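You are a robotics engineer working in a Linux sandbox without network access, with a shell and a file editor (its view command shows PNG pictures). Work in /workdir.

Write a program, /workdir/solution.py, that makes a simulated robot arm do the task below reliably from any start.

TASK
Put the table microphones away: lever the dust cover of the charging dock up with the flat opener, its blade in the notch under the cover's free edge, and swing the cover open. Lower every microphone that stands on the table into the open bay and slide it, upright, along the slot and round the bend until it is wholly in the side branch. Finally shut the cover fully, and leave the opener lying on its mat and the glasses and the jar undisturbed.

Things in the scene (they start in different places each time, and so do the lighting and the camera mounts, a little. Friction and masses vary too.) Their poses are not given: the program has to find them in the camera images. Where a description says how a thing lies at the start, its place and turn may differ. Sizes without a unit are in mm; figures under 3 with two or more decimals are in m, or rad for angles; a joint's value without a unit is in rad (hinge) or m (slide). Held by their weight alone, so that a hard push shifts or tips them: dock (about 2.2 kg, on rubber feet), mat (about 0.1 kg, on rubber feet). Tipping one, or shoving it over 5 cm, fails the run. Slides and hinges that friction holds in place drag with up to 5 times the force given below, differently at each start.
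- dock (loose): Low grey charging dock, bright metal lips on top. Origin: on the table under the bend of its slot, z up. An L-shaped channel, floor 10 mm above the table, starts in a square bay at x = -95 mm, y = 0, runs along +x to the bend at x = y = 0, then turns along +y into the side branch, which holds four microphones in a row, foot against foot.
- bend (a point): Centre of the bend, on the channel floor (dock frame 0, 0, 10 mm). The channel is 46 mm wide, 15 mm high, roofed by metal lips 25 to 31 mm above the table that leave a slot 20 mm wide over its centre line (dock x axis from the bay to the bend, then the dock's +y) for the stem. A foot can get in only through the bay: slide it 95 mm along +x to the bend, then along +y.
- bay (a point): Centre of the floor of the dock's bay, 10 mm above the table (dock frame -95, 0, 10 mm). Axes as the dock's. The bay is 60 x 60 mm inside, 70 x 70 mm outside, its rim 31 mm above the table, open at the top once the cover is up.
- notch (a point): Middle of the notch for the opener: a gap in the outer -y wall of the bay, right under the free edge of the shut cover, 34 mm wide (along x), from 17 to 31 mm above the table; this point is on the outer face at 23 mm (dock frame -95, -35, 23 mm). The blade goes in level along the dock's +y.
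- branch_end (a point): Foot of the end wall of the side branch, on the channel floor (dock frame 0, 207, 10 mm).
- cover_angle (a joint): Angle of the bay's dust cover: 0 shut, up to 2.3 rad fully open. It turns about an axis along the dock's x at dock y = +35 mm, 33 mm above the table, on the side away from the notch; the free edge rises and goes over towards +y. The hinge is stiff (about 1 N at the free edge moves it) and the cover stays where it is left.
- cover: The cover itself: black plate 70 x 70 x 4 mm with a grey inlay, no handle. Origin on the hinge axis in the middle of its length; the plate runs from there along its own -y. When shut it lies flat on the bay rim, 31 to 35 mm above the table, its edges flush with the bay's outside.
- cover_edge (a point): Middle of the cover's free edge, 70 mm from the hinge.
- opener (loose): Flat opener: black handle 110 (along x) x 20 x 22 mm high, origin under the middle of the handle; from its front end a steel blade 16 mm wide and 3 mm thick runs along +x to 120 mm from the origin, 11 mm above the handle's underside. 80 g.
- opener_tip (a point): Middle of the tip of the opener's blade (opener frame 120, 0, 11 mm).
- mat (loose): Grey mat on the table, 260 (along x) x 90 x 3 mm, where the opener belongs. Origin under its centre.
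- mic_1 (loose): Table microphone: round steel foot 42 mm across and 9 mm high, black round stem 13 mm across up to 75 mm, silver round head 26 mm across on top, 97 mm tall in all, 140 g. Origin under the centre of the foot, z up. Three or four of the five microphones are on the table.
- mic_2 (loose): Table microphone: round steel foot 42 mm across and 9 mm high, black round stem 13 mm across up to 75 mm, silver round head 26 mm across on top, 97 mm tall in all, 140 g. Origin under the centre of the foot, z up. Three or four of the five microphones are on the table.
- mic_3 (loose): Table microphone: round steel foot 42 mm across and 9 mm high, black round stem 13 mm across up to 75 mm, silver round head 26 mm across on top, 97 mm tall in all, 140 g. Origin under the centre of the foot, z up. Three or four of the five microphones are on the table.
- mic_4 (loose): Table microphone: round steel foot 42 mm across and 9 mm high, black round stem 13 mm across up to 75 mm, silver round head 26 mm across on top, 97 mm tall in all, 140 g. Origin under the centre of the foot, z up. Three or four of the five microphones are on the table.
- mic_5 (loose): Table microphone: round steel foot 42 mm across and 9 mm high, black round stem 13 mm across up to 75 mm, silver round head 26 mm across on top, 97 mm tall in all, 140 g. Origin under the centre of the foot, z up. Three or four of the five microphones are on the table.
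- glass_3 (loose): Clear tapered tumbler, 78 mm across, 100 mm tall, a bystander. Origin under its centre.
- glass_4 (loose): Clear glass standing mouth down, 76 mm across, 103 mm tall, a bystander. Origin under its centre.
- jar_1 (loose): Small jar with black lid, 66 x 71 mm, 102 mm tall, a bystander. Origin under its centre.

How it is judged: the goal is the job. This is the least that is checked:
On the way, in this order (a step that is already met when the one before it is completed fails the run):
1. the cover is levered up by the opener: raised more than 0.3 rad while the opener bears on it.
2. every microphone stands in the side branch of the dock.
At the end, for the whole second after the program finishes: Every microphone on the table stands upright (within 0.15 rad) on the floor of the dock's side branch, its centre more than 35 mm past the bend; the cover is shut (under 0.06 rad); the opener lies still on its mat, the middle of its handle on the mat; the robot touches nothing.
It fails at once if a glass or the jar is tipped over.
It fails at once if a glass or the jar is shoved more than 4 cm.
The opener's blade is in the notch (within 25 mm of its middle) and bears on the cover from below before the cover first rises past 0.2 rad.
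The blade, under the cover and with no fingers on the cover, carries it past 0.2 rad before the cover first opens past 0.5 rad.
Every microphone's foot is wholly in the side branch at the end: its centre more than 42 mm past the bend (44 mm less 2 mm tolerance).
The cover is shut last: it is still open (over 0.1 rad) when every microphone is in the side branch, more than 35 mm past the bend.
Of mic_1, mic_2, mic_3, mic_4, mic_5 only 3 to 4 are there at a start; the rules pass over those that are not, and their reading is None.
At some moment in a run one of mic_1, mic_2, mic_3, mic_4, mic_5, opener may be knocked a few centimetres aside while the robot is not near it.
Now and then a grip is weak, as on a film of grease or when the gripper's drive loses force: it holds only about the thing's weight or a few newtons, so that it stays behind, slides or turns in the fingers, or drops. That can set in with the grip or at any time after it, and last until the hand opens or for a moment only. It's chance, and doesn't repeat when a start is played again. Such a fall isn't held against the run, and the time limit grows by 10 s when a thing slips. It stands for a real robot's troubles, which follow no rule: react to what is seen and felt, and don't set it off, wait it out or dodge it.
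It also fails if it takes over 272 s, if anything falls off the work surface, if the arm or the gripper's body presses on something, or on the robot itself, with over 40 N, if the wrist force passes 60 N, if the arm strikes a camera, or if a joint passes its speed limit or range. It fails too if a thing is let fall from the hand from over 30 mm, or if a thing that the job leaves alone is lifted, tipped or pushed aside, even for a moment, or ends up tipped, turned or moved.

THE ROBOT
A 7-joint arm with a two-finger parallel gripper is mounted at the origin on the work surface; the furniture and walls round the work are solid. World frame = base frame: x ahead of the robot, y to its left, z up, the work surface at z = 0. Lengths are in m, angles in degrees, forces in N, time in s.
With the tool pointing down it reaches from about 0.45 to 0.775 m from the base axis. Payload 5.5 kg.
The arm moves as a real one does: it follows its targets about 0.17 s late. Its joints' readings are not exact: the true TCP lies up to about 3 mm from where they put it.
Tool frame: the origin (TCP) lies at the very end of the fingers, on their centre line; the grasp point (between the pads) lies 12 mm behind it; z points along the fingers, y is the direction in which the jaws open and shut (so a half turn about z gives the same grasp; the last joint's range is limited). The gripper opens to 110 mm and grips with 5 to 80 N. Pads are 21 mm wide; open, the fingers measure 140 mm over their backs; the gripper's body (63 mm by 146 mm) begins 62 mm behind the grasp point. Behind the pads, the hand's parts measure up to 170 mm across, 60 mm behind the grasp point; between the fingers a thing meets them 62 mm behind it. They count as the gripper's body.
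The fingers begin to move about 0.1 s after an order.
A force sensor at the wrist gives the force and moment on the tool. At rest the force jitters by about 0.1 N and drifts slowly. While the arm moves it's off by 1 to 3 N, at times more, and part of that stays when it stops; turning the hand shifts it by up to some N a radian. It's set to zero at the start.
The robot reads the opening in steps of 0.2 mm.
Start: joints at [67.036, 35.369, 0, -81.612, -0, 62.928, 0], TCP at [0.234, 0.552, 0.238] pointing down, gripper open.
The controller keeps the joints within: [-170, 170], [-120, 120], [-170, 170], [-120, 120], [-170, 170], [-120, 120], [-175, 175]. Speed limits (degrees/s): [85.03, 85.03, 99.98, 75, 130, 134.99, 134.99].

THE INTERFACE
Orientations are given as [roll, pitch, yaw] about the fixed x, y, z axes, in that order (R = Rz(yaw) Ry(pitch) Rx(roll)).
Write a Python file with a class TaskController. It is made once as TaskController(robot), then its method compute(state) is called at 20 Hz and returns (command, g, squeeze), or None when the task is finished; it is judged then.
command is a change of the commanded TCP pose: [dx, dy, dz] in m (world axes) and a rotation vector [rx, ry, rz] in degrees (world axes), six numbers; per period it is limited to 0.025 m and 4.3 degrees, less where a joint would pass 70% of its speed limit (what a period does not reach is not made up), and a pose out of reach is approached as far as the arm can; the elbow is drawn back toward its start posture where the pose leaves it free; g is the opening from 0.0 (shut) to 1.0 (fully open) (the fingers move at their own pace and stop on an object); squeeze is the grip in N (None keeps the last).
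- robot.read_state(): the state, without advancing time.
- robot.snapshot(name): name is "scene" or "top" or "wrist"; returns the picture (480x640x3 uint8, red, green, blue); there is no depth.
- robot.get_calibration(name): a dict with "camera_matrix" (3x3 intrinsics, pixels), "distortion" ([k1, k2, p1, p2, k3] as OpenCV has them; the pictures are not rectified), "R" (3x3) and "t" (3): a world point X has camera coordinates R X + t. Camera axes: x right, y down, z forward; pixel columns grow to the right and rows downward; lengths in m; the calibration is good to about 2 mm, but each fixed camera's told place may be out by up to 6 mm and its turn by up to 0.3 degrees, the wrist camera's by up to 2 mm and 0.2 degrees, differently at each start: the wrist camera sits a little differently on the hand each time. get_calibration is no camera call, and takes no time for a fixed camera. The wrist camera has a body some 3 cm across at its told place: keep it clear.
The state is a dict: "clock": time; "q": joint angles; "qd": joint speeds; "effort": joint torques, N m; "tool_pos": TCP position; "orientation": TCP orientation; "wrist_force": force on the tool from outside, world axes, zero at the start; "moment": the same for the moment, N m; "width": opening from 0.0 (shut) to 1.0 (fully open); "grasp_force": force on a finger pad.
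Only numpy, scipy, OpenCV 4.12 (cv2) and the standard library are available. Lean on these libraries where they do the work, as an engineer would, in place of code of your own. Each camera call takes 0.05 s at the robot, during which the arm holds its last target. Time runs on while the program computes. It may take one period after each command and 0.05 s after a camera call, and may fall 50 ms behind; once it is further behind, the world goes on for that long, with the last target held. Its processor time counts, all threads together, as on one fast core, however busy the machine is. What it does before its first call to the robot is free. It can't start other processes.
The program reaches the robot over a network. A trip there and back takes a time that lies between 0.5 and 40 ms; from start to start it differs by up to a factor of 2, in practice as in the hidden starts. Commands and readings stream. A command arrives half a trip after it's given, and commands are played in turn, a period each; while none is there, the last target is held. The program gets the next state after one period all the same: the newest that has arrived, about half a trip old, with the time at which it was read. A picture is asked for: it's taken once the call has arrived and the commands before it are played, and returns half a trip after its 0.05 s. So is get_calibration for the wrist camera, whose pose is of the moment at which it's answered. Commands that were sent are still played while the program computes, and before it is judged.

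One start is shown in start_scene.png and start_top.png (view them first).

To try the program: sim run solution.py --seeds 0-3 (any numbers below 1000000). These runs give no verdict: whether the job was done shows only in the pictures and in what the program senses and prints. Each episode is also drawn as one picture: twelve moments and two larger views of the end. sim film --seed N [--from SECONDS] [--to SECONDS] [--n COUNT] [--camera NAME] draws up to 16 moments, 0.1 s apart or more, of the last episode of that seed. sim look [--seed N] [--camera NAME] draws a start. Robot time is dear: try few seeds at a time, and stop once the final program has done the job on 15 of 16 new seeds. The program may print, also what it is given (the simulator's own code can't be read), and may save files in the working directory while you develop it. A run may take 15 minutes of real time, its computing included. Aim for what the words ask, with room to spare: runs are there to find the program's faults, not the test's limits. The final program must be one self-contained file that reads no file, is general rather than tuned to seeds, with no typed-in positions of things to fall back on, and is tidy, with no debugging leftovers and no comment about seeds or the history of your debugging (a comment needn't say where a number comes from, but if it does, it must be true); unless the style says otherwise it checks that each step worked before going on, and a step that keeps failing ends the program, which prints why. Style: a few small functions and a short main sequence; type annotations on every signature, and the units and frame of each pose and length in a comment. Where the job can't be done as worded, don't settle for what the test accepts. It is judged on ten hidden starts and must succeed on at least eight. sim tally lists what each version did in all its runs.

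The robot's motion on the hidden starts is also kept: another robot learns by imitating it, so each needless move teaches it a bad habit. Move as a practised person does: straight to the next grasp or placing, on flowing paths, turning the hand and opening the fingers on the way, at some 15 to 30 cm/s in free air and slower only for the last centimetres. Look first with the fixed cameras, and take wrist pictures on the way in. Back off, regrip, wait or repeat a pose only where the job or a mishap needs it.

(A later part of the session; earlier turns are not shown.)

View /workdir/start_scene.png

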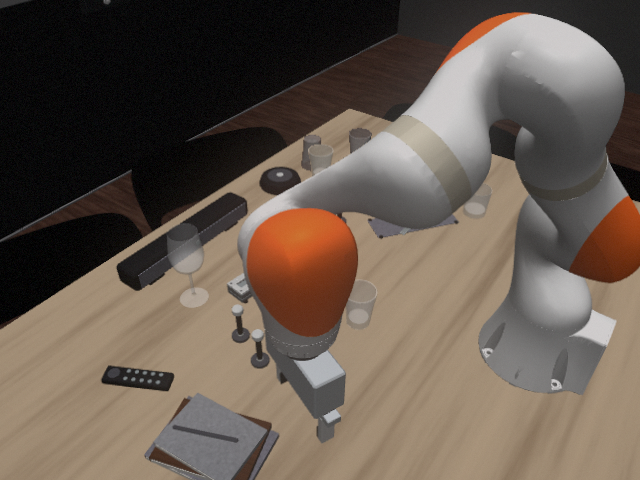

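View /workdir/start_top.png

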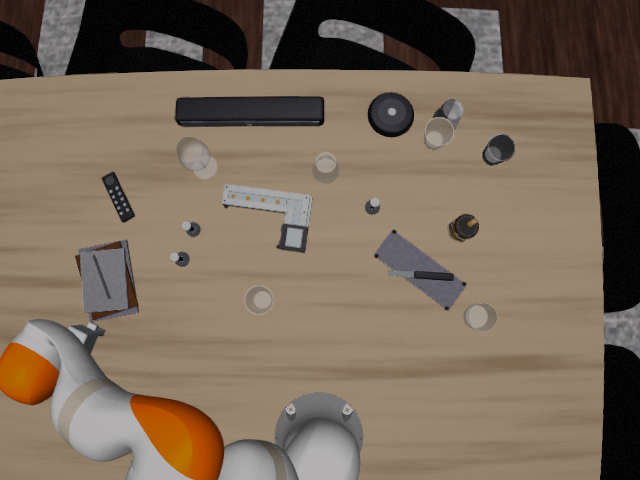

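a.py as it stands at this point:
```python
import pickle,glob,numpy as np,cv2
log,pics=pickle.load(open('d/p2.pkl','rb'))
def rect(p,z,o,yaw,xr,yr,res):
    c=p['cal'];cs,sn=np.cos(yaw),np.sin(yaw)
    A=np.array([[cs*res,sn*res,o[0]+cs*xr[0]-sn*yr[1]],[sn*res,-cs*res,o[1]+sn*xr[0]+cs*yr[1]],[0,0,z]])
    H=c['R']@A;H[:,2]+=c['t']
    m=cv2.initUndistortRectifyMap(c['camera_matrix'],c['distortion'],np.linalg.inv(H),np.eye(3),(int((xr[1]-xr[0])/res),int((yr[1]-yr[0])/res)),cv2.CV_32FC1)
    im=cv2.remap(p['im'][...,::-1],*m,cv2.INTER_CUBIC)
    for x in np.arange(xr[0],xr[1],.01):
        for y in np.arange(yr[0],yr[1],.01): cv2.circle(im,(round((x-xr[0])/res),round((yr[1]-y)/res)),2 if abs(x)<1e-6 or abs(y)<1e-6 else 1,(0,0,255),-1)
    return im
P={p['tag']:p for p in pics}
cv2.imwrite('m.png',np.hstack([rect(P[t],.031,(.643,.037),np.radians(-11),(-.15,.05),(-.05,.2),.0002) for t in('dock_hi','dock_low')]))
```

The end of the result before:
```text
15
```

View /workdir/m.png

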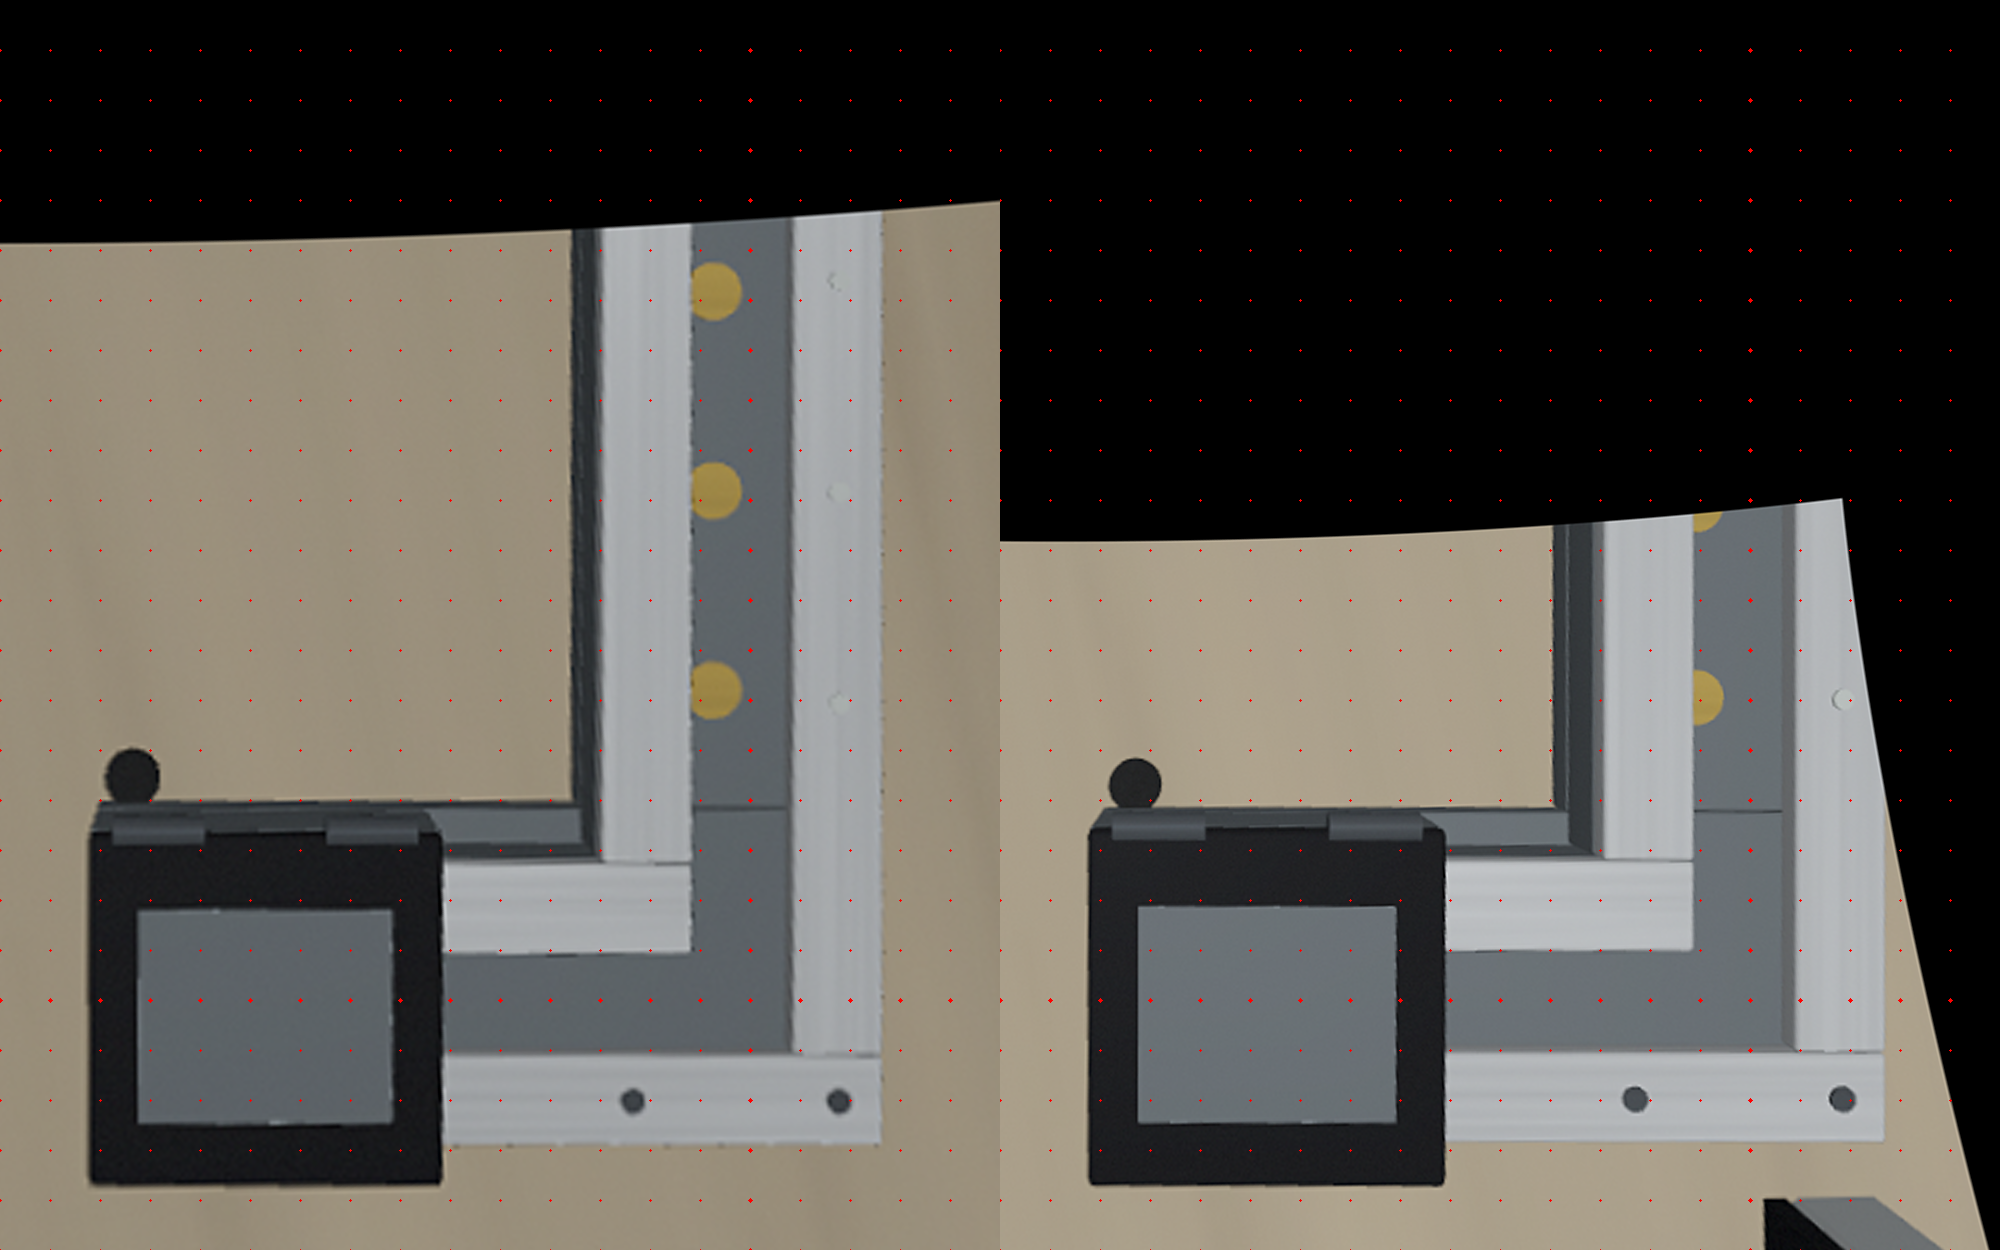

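```bash
cd /workdir; cat > a.py <<E
import pickle,glob,numpy as np,cv2
from scipy.spatial.transform import Rotation as Ro
np.set_printoptions(precision=4,suppress=True,linewidth=200)
I=[];W=[]
for f in sorted(glob.glob('d/start*')):
    D=pickle.load(open(f,'rb'));c=D['top_cal'];res=.002
    A=np.array([[0,-res,.9],[-res,0,.62],[0,0,0.]]);H=c['R']@A;H[:,2]+=c['t']
    m=cv2.initUndistortRectifyMap(c['camera_matrix'],c['distortion'],np.linalg.inv(H),np.eye(3),(620,320),cv2.CV_32FC1)
    I.append(cv2.remap(D['top'][...,::-1],*m,cv2.INTER_CUBIC))
    s=D['state'];Rt=Ro.from_euler('xyz',s['orientation'],degrees=True).as_matrix();c=D['wrist_cal']
    print(s['tool_pos'],Rt.T@(-c['R'].T@c['t']-s['tool_pos']),Ro.from_matrix(Rt.T@c['R'].T).as_euler('xyz',degrees=True),c['camera_matrix'][[0,0,1],[0,2,2]],c['distortion'][0])
    W.append(cv2.resize(D['wrist'][...,::-1],(320,240)))
I+=[I[0]*0]*2
cv2.imwrite('m.png',np.vstack([np.hstack(I[i:i+3]) for i in range(0,18,3)]))
cv2.imwrite('m2.png',np.vstack([np.hstack(W[i:i+4]) for i in range(0,16,4)]))
E
python3 a.py
```

View /workdir/m.png

View /workdir/m2.png

```text
[0.2341 0.5525 0.2375] [-0.0799  0.0176 -0.1378] [-18.0953   0.0414 -90.0259] [520.7056 312.702  241.2504] -0.1305558102310644
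[0.2341 0.5525 0.2375] [-0.0799  0.0176 -0.1378] [-18.0948   0.0413 -90.0257] [520.7056 312.702  241.2504] -0.1305558102310644
[0.2341 0.5525 0.2375] [-0.0799  0.0176 -0.1378] [-18.095    0.0414 -90.0259] [520.7056 312.702  241.2504] -0.1305558102310644
[0.2341 0.5525 0.2375] [-0.0799  0.0176 -0.1378] [-18.095    0.0414 -90.0256] [520.7056 312.702  241.2504] -0.1305558102310644
[0.2341 0.5525 0.2375] [-0.0799  0.0176 -0.1378] [-18.0948   0.0413 -90.0256] [520.7056 312.702  241.2504] -0.1305558102310644
[0.2341 0.5525 0.2375] [-0.0799  0.0176 -0.1378] [-18.095    0.0414 -90.0256] [520.7056 312.702  241.2504] -0.1305558102310644
[0.2341 0.5525 0.2375] [-0.0799  0.0176 -0.1378] [-18.0949   0.0412 -90.0258] [520.7056 312.702  241.2504] -0.1305558102310644
[0.2341 0.5525 0.2375] [-0.0799  0.0176 -0.1378] [-18.0949   0.0413 -90.0259] [520.7056 312.702  241.2504] -0.1305558102310644
[0.2341 0.5525 0.2375] [-0.0799  0.0176 -0.1377] [-18.0949   0.0413 -90.026 ] [520.7056 312.702  241.2504] -0.1305558102310644
[0.2341 0.5525 0.2375] [-0.0799  0.0176 -0.1377] [-18.0952   0.0413 -90.0255] [520.7056 312.702  241.2504] -0.1305558102310644
[0.2341 0.5525 0.2375] [-0.0799  0.0176 -0.1378] [-18.095    0.0414 -90.0257] [520.7056 312.702  241.2504] -0.1305558102310644
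[0.2341 0.5525 0.2375] [-0.0799  0.0176 -0.1378] [-18.0946   0.0413 -90.0258] [520.7056 312.702  241.2504] -0.1305558102310644
[0.2341 0.5525 0.2375] [-0.0799  0.0176 -0.1378] [-18.0949   0.0413 -90.026 ] [520.7056 312.702  241.2504] -0.1305558102310644
[0.2341 0.5525 0.2375] [-0.0799  0.0176 -0.1377] [-18.0951   0.0414 -90.0257] [520.7056 312.702  241.2504] -0.1305558102310644
[0.2341 0.5525 0.2375] [-0.0799  0.0176 -0.1378] [-18.095    0.0413 -90.0259] [520.7056 312.702  241.2504] -0.1305558102310644
[0.2341 0.5525 0.2375] [-0.0799  0.0176 -0.1378] [-18.0949   0.0414 -90.0262] [520.7056 312.702  241.2504] -0.1305558102310644
```

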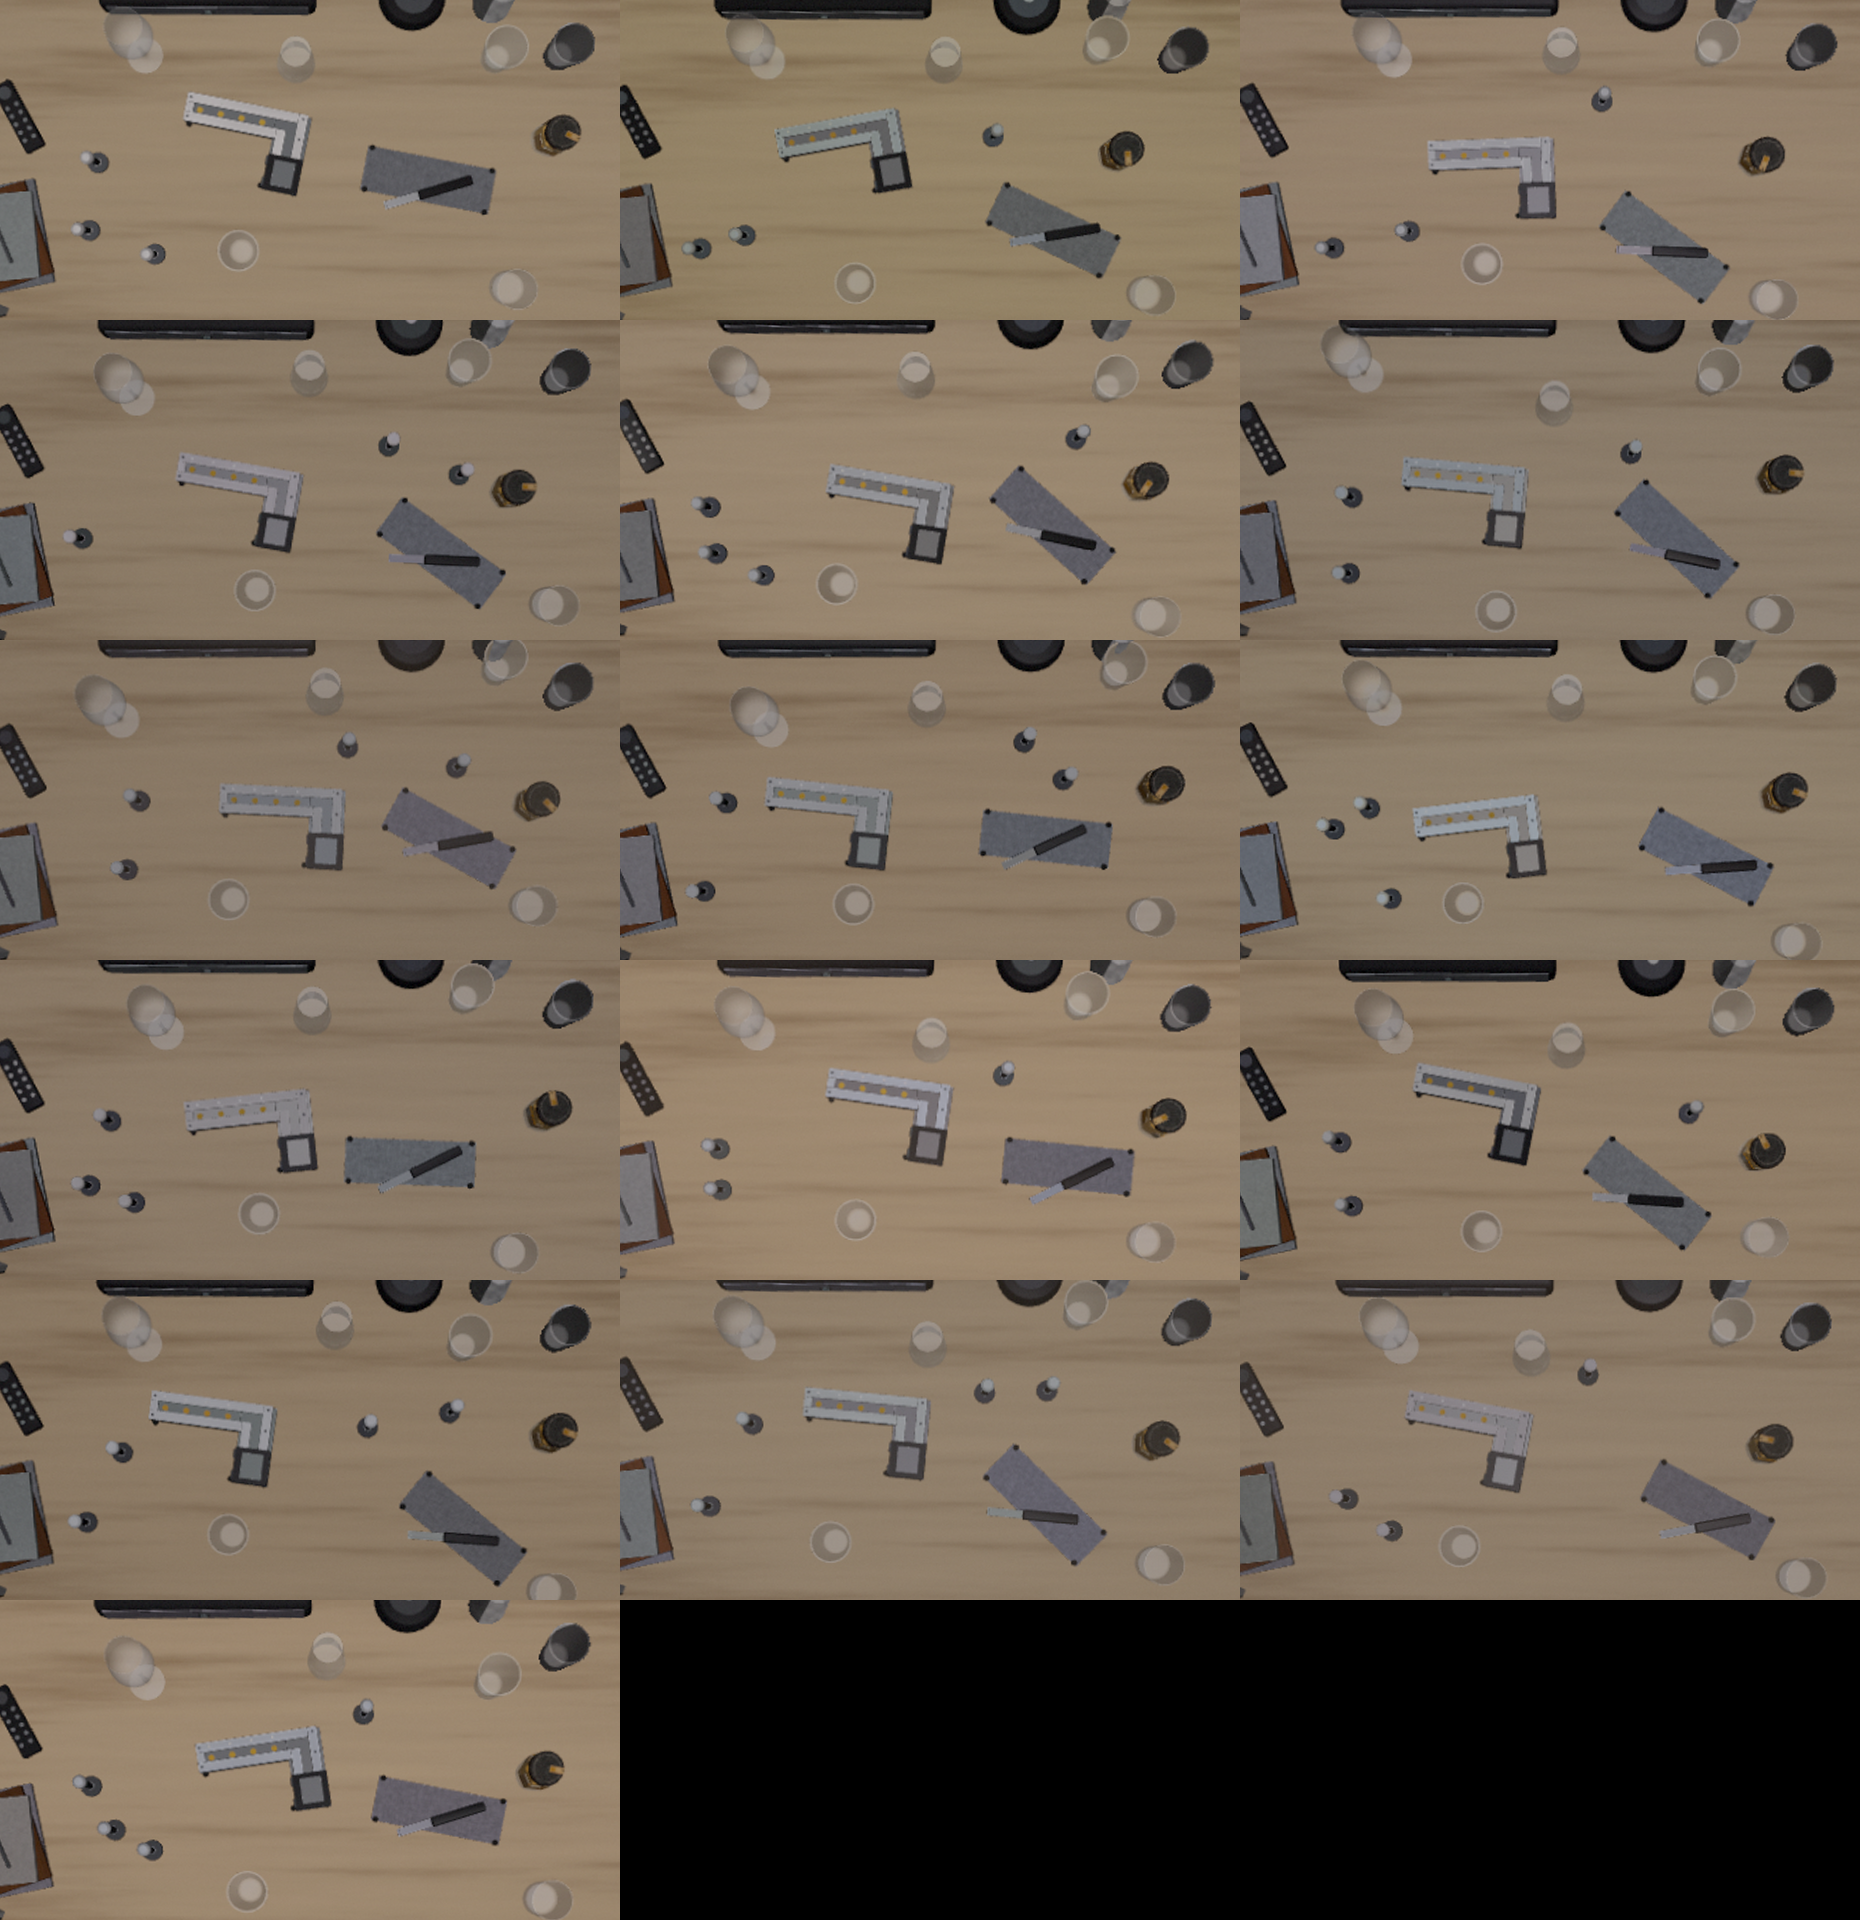

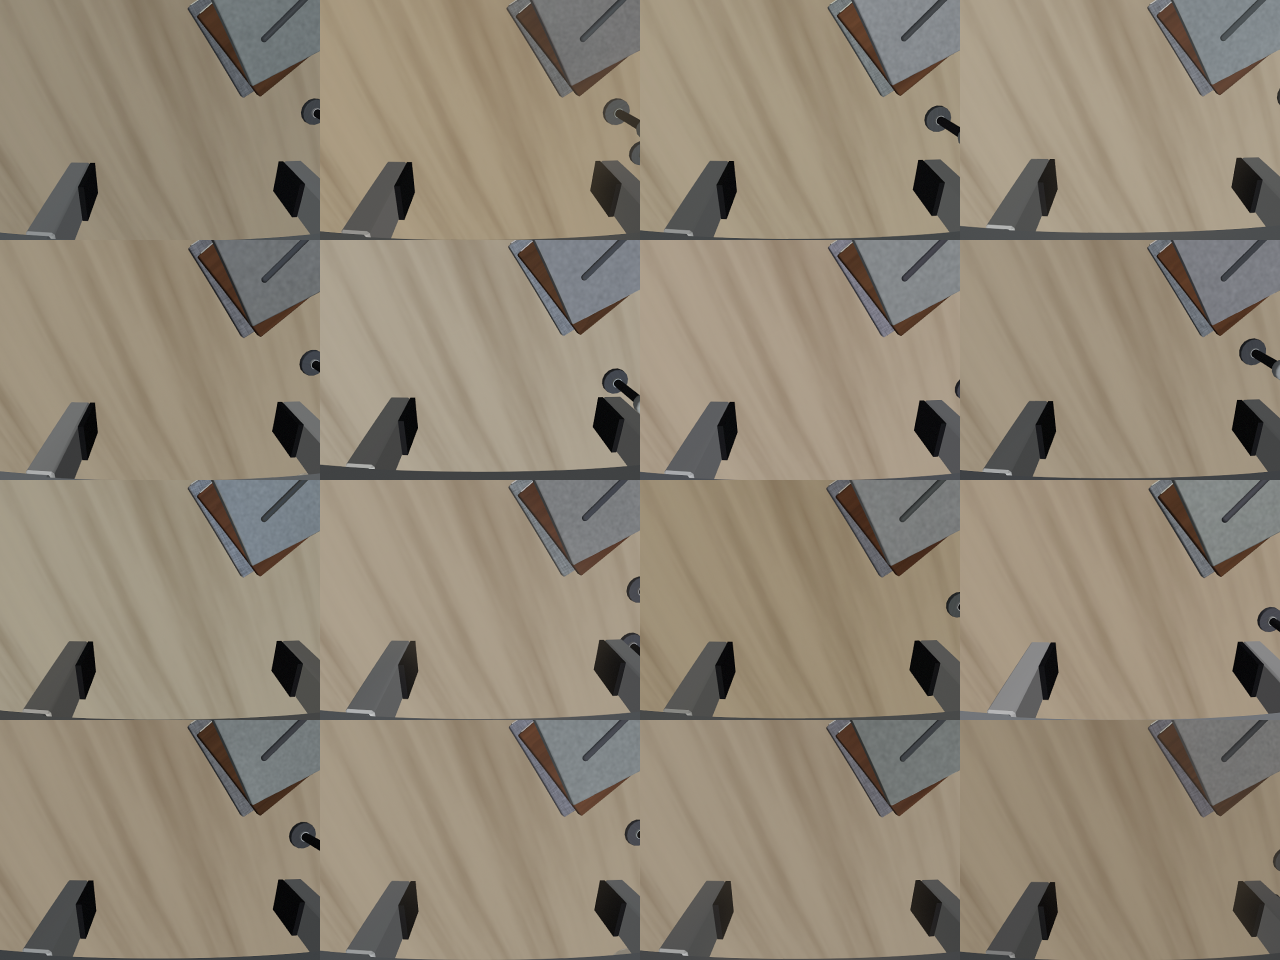

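```bash
cd /workdir; cat > vis.py <<'E'
from __future__ import annotations
from dataclasses import dataclass
from typing import NamedTuple
import cv2
import numpy as np
from scipy.spatial.transform import Rotation
Array = np.ndarray
cv2.setNumThreads(1)

def turn(yaw: float) -> Array:
    c, s = np.cos(yaw), np.sin(yaw)
    return np.array([[c, -s, 0.0], [s, c, 0.0], [0.0, 0.0, 1.0]])

def to_world(pose, points):
    return np.asarray(points, float) @ turn(pose[3]).T + pose[:3]
def to_local(pose, points):
    return (np.asarray(points, float) - pose[:3]) @ turn(pose[3])

class View:
    def __init__(self, picture, K, dist, R, t):
        self.picture, self.K, self.dist, self.R, self.t = picture, K, dist, R, t
        self.eye = -R.T @ t
        self.clear = np.full(picture.shape[:2], 255, np.uint8)
        pixels = picture[::8, ::8].reshape(-1, 3).astype(np.float32)
        warm = pixels[(pixels[:, 0] > 1.1 * pixels[:, 2]) & (pixels[:, 0] > 70)]
        self.wood = np.median(warm if len(warm) > 50 else pixels, axis=0)

    def project(self, points):
        return cv2.projectPoints(np.asarray(points, float), cv2.Rodrigues(self.R)[0], self.t, self.K, self.dist)[0][:, 0]

    def hide(self, points):
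        cv2.fillConvexPoly(self.clear, cv2.convexHull(self.project(points).round().astype(np.int32)), 0)

    def plan(self, corner, shape, step, z):
        H = self.R @ np.array([[step, 0, corner[0]], [0, step, corner[1]], [0, 0, z]])
        H[:, 2] += self.t
        maps = cv2.initUndistortRectifyMap(self.K, self.dist, np.linalg.inv(H), np.eye(3), shape, cv2.CV_16SC2)
        rgb = (cv2.remap(self.picture, *maps, cv2.INTER_LINEAR) + np.float32(15)) / (self.wood + 15)
        seen = cv2.remap(self.clear, *maps, cv2.INTER_LINEAR) == 255
        tint = np.log((self.wood[0] + 15) / (self.wood[2] + 15))
        grey = np.clip(np.log(rgb[..., 2] / rgb[..., 0]) / (0.6 * tint) - 0.25, 0, 1)
        dark = np.clip(1.6 * (1 - rgb.mean(axis=2)), -0.3, 1)
        return (np.dstack([grey, dark]) * seen[..., None]).astype(np.float32)

def box(x0, x1, y0, y1):
    return np.array([[x0, y0], [x1, y0], [x1, y1], [x0, y1]]) / 1000
def disc(r, x=0.0):
    a = np.linspace(0, 2 * np.pi, 24, endpoint=False)
    return np.c_[x + r * np.cos(a), r * np.sin(a)] / 1000

class Patch(NamedTuple):
    z: float
    inside: list
    outside: list
    grey: float
    dark: float

DOCK_TOP = [box(-130, -60, -35, 35), box(-60, 28, -28, 28), box(-28, 28, 28, 212)]
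DOCK = [Patch(0.031, DOCK_TOP, [box(-145, 43, -50, 50), box(-43, 43, 50, 227)], 1.0, 0.0),
        Patch(0.031, DOCK_TOP[:1], [box(-140, -50, -45, 45), box(-120, -70, -24, 18)][:1], 0.0, 0.4)]
MAT = [Patch(0.003, [box(-130, 130, -45, 45)], [box(-145, 145, -60, 60)], 1.0, 0.0)]
OPENER = [Patch(0.019, [box(-55, 55, -10, 10)], [box(-65, 65, -18, 18)], 0.0, 1.5),
          Patch(0.019, [box(57, 120, -8, 8)], [box(57, 128, -14, 14)], 0.2, -0.3)]
MIC = [Patch(0.007, [disc(21)], [disc(31)], 0.5, 0.7),
       Patch(0.090, [disc(12)], [disc(20)], 0.3, -0.5)]

def kernel(patches, yaw, step, half):
    out = np.zeros((2 * half + 1, 2 * half + 1, 2), np.float32)
    for p in patches:
        masks = np.zeros((2, *out.shape[:2]), np.uint8)
        for mask, shapes in zip(masks, (p.inside, p.outside)):
            for s in shapes:
                cv2.fillConvexPoly(mask, ((s @ turn(yaw)[:2, :2].T / step + half) * 16).round().astype(np.int32), 1, shift=4)
        inside, around = masks[0], masks[1] > masks[0]
        out += (inside / inside.sum() - around / around.sum())[..., None] * np.float32([p.grey, p.dark])
    return out

def match(view, model, centre, span, yaws, step):
    half = int(max(np.linalg.norm(s, axis=1).max() for p in model for s in p.outside) / step) + 1
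    cells = (np.asarray(span) / step).astype(int)
    corner = centre[:2] - (cells + half) * step
    plans = {z: view.plan(corner, tuple(2 * (cells + half) + 1), step, z) for z in {p.z for p in model}}
    scores = np.array([sum(cv2.matchTemplate(plan, kernel([p for p in model if p.z == z], yaw, step, half), cv2.TM_CCORR)
                           for z, plan in plans.items()) for yaw in yaws])
    best = scores.max(axis=0)
    peaks = np.argwhere(best == cv2.dilate(best, np.ones((int(0.04 / step),) * 2, np.uint8)))
    peaks = peaks[np.argsort(-best[tuple(peaks.T)])][:8]
    return [(float(best[i, j]), np.r_[corner + (np.array([j, i]) + half) * step, 0.0, yaws[scores[:, i, j].argmax()]]) for i, j in peaks]
E
cat > a.py <<E
import pickle,glob,time
from vis import *
np.set_printoptions(precision=3,suppress=True,linewidth=200)
I=[]
for f in sorted(glob.glob('d/start*')):
    D=pickle.load(open(f,'rb'));c=D['top_cal']
    v=View(D['top'],c['camera_matrix'],c['distortion'],c['R'],c['t']);im=D['top'][...,::-1].copy();im=cv2.resize(im,None,fx=2,fy=2)
    for n,M,yaws,st in(('dock',DOCK,np.radians(np.arange(0,360,6)),.006),('mat',MAT,np.radians(np.arange(0,180,6)),.006),('op',OPENER,np.radians(np.arange(0,360,6)),.004),('mic',MIC,[0.],.0025)):
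        t=time.time();r=match(v,M,np.array([.53,0]),(.27,.58),yaws,st);t=time.time()-t
        print(n,'%.2f'%t,r[0][1],np.array([s for s,_ in r[:7 if n=='mic' else 3]]),end=' | ')
        for s,p in r[:5 if n=='mic' else 1]:
            for sh in M[0].inside:
                cv2.polylines(im,[(2*v.project(to_world(p,np.c_[sh,np.full(len(sh),M[0].z)]))).astype('i4')],1,(0,0,255))
            cv2.putText(im,'%.2f'%s,tuple((2*v.project([p[:3]])[0]).astype(int)+15),0,.5,(0,255,255))
    print();I.append(cv2.resize(im[200:700,200:1100],None,fx=.7,fy=.7,interpolation=cv2.INTER_AREA))
I+=[I[0]*0]*2
cv2.imwrite('m.png',np.vstack([np.hstack(I[i:i+3]) for i in range(0,18,3)]))
E
python3 a.py
```

View /workdir/m.png

```text
dock 1.36 [0.638 0.036 0.    6.074] [1.092 0.524 0.508] | mat 0.55 [ 0.542 -0.234  0.     1.361] [0.876 0.57  0.444] | op 1.92 [ 0.526 -0.268  0.     1.885] [0.966 0.857 0.663] | mic 0.15 [0.575 0.422 0.    0.   ] [1.089 1.082 1.017 0.703 0.582 0.479 0.454] | 
dock 1.69 [0.65  0.096 0.    0.209] [1.053 0.52  0.508] | mat 0.68 [ 0.44  -0.24   0.     1.152] [0.871 0.569 0.441] | op 1.99 [ 0.438 -0.28   0.     1.78 ] [0.979 0.862 0.674] | mic 0.11 [0.405 0.458 0.    0.   ] [1.047 1.026 1.02  0.692 0.581 0.499 0.473] | 
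dock 1.44 [0.59  0.024 0.    0.   ] [0.981 0.507 0.501] | mat 0.54 [ 0.404 -0.228  0.     0.942] [0.899 0.586 0.437] | op 1.62 [ 0.394 -0.256  0.     1.571] [0.951 0.865 0.657] | mic 0.11 [0.405 0.432 0.    0.   ] [1.089 1.038 0.998 0.683 0.504 0.499 0.439] | 
dock 1.26 [0.566 0.048 0.    6.074] [1.016 0.517 0.499] | mat 0.55 [ 0.434 -0.258  0.     0.942] [0.881 0.563 0.471] | op 1.71 [ 0.418 -0.28   0.     1.571] [0.937 0.879 0.652] | mic 0.14 [0.463 0.455 0.    0.   ] [1.187 1.132 1.103 0.689 0.553 0.429 0.425] | 
dock 1.31 [ 0.542 -0.012  0.     6.074] [1.061 0.503 0.484] | mat 0.52 [ 0.488 -0.246  0.     0.838] [0.895 0.564 0.432] | op 1.86 [ 0.458 -0.272  0.     1.361] [0.993 0.845 0.631] | mic 0.12 [0.525 0.44  0.    0.   ] [1.118 1.106 1.073 1.068 0.663 0.561 0.521] | 
dock 1.46 [0.572 0.078 0.    6.178] [1.002 0.552 0.508] | mat 0.67 [ 0.464 -0.252  0.     0.838] [0.905 0.573 0.446] | op 1.61 [ 0.422 -0.28   0.     1.361] [0.965 0.904 0.61 ] | mic 0.11 [0.545 0.395 0.    0.   ] [1.167 1.122 1.121 0.675 0.518 0.469 0.446] | 
dock 1.22 [ 0.566 -0.036  0.     6.178] [0.95  0.513 0.466] | mat 0.54 [ 0.506 -0.276  0.     1.047] [0.886 0.584 0.435] | op 1.70 [ 0.498 -0.308  0.     1.78 ] [0.923 0.833 0.581] | mic 0.16 [0.443 0.365 0.    0.   ] [1.048 1.044 1.011 1.004 0.671 0.453 0.438] | 
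dock 1.49 [0.572 0.114 0.    6.178] [1.022 0.537 0.512] | mat 0.54 [ 0.5   -0.228  0.     1.466] [0.886 0.573 0.499] | op 1.95 [ 0.498 -0.252  0.     1.99 ] [0.886 0.885 0.604] | mic 0.15 [0.398 0.45  0.    0.   ] [1.168 1.159 1.151 1.137 0.694 0.529 0.529] | 
dock 1.57 [0.554 0.054 0.    0.105] [1.018 0.527 0.52 ] | mat 0.67 [ 0.47  -0.312  0.     1.047] [0.848 0.567 0.435] | op 1.90 [ 0.446 -0.352  0.     1.676] [1.064 0.871 0.624] | mic 0.15 [0.522 0.43  0.    0.   ] [1.189 1.151 1.103 0.683 0.527 0.51  0.456] | 
dock 1.55 [0.608 0.036 0.    0.105] [1.03  0.565 0.5  ] | mat 0.59 [ 0.494 -0.198  0.     1.571] [0.876 0.575 0.471] | op 2.02 [ 0.494 -0.248  0.     1.99 ] [0.917 0.856 0.633] | mic 0.12 [0.45 0.44 0.   0.  ] [1.188 1.182 1.128 0.692 0.554 0.505 0.487] | 
dock 1.59 [ 0.626 -0.006  0.     6.178] [0.981 0.526 0.507] | mat 0.70 [ 0.488 -0.276  0.     1.466] [0.87  0.573 0.439] | op 1.90 [ 0.474 -0.312  0.     1.99 ] [0.903 0.813 0.614] | mic 0.11 [0.522 0.42  0.    0.   ] [1.011 0.996 0.975 0.519 0.517 0.489 0.432] | 
dock 1.32 [0.62  0.054 0.    6.074] [1.128 0.546 0.495] | mat 0.56 [ 0.434 -0.192  0.     0.942] [0.862 0.568 0.436] | op 1.91 [ 0.418 -0.208  0.     1.466] [1.024 0.861 0.728] | mic 0.13 [0.535 0.42  0.    0.   ] [1.087 1.073 1.03  0.695 0.582 0.509 0.437] | 
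dock 1.28 [0.62  0.108 0.    6.178] [1.038 0.572 0.503] | mat 0.54 [ 0.404 -0.306  0.     0.838] [0.853 0.576 0.499] | op 1.80 [ 0.382 -0.316  0.     1.466] [0.938 0.898 0.638] | mic 0.13 [0.415 0.445 0.    0.   ] [1.192 1.174 1.136 1.077 0.68  0.57  0.486] | 
dock 1.36 [0.632 0.036 0.    6.178] [1.047 0.515 0.465] | mat 0.55 [ 0.452 -0.228  0.     0.838] [0.879 0.58  0.442] | op 1.70 [ 0.426 -0.236  0.     1.466] [0.949 0.756 0.576] | mic 0.11 [0.448 0.44  0.    0.   ] [1.097 1.059 1.047 1.024 0.581 0.49  0.399] | 
dock 1.25 [0.608 0.072 0.    6.074] [0.956 0.488 0.487] | mat 0.67 [ 0.44  -0.318  0.     1.047] [0.875 0.57  0.44 ] | op 2.17 [ 0.414 -0.34   0.     1.78 ] [0.745 0.7   0.524] | mic 0.16 [ 0.71  -0.075  0.     0.   ] [1.059 1.058 0.99  0.523 0.498 0.413 0.395] | 
dock 1.44 [0.608 0.012 0.    0.105] [1.064 0.517 0.487] | mat 0.54 [ 0.476 -0.258  0.     1.361] [0.87  0.574 0.438] | op 1.91 [ 0.47  -0.288  0.     1.885] [0.902 0.868 0.671] | mic 0.11 [0.528 0.438 0.    0.   ] [1.142 1.106 1.055 1.042 0.687 0.537 0.535] |
```

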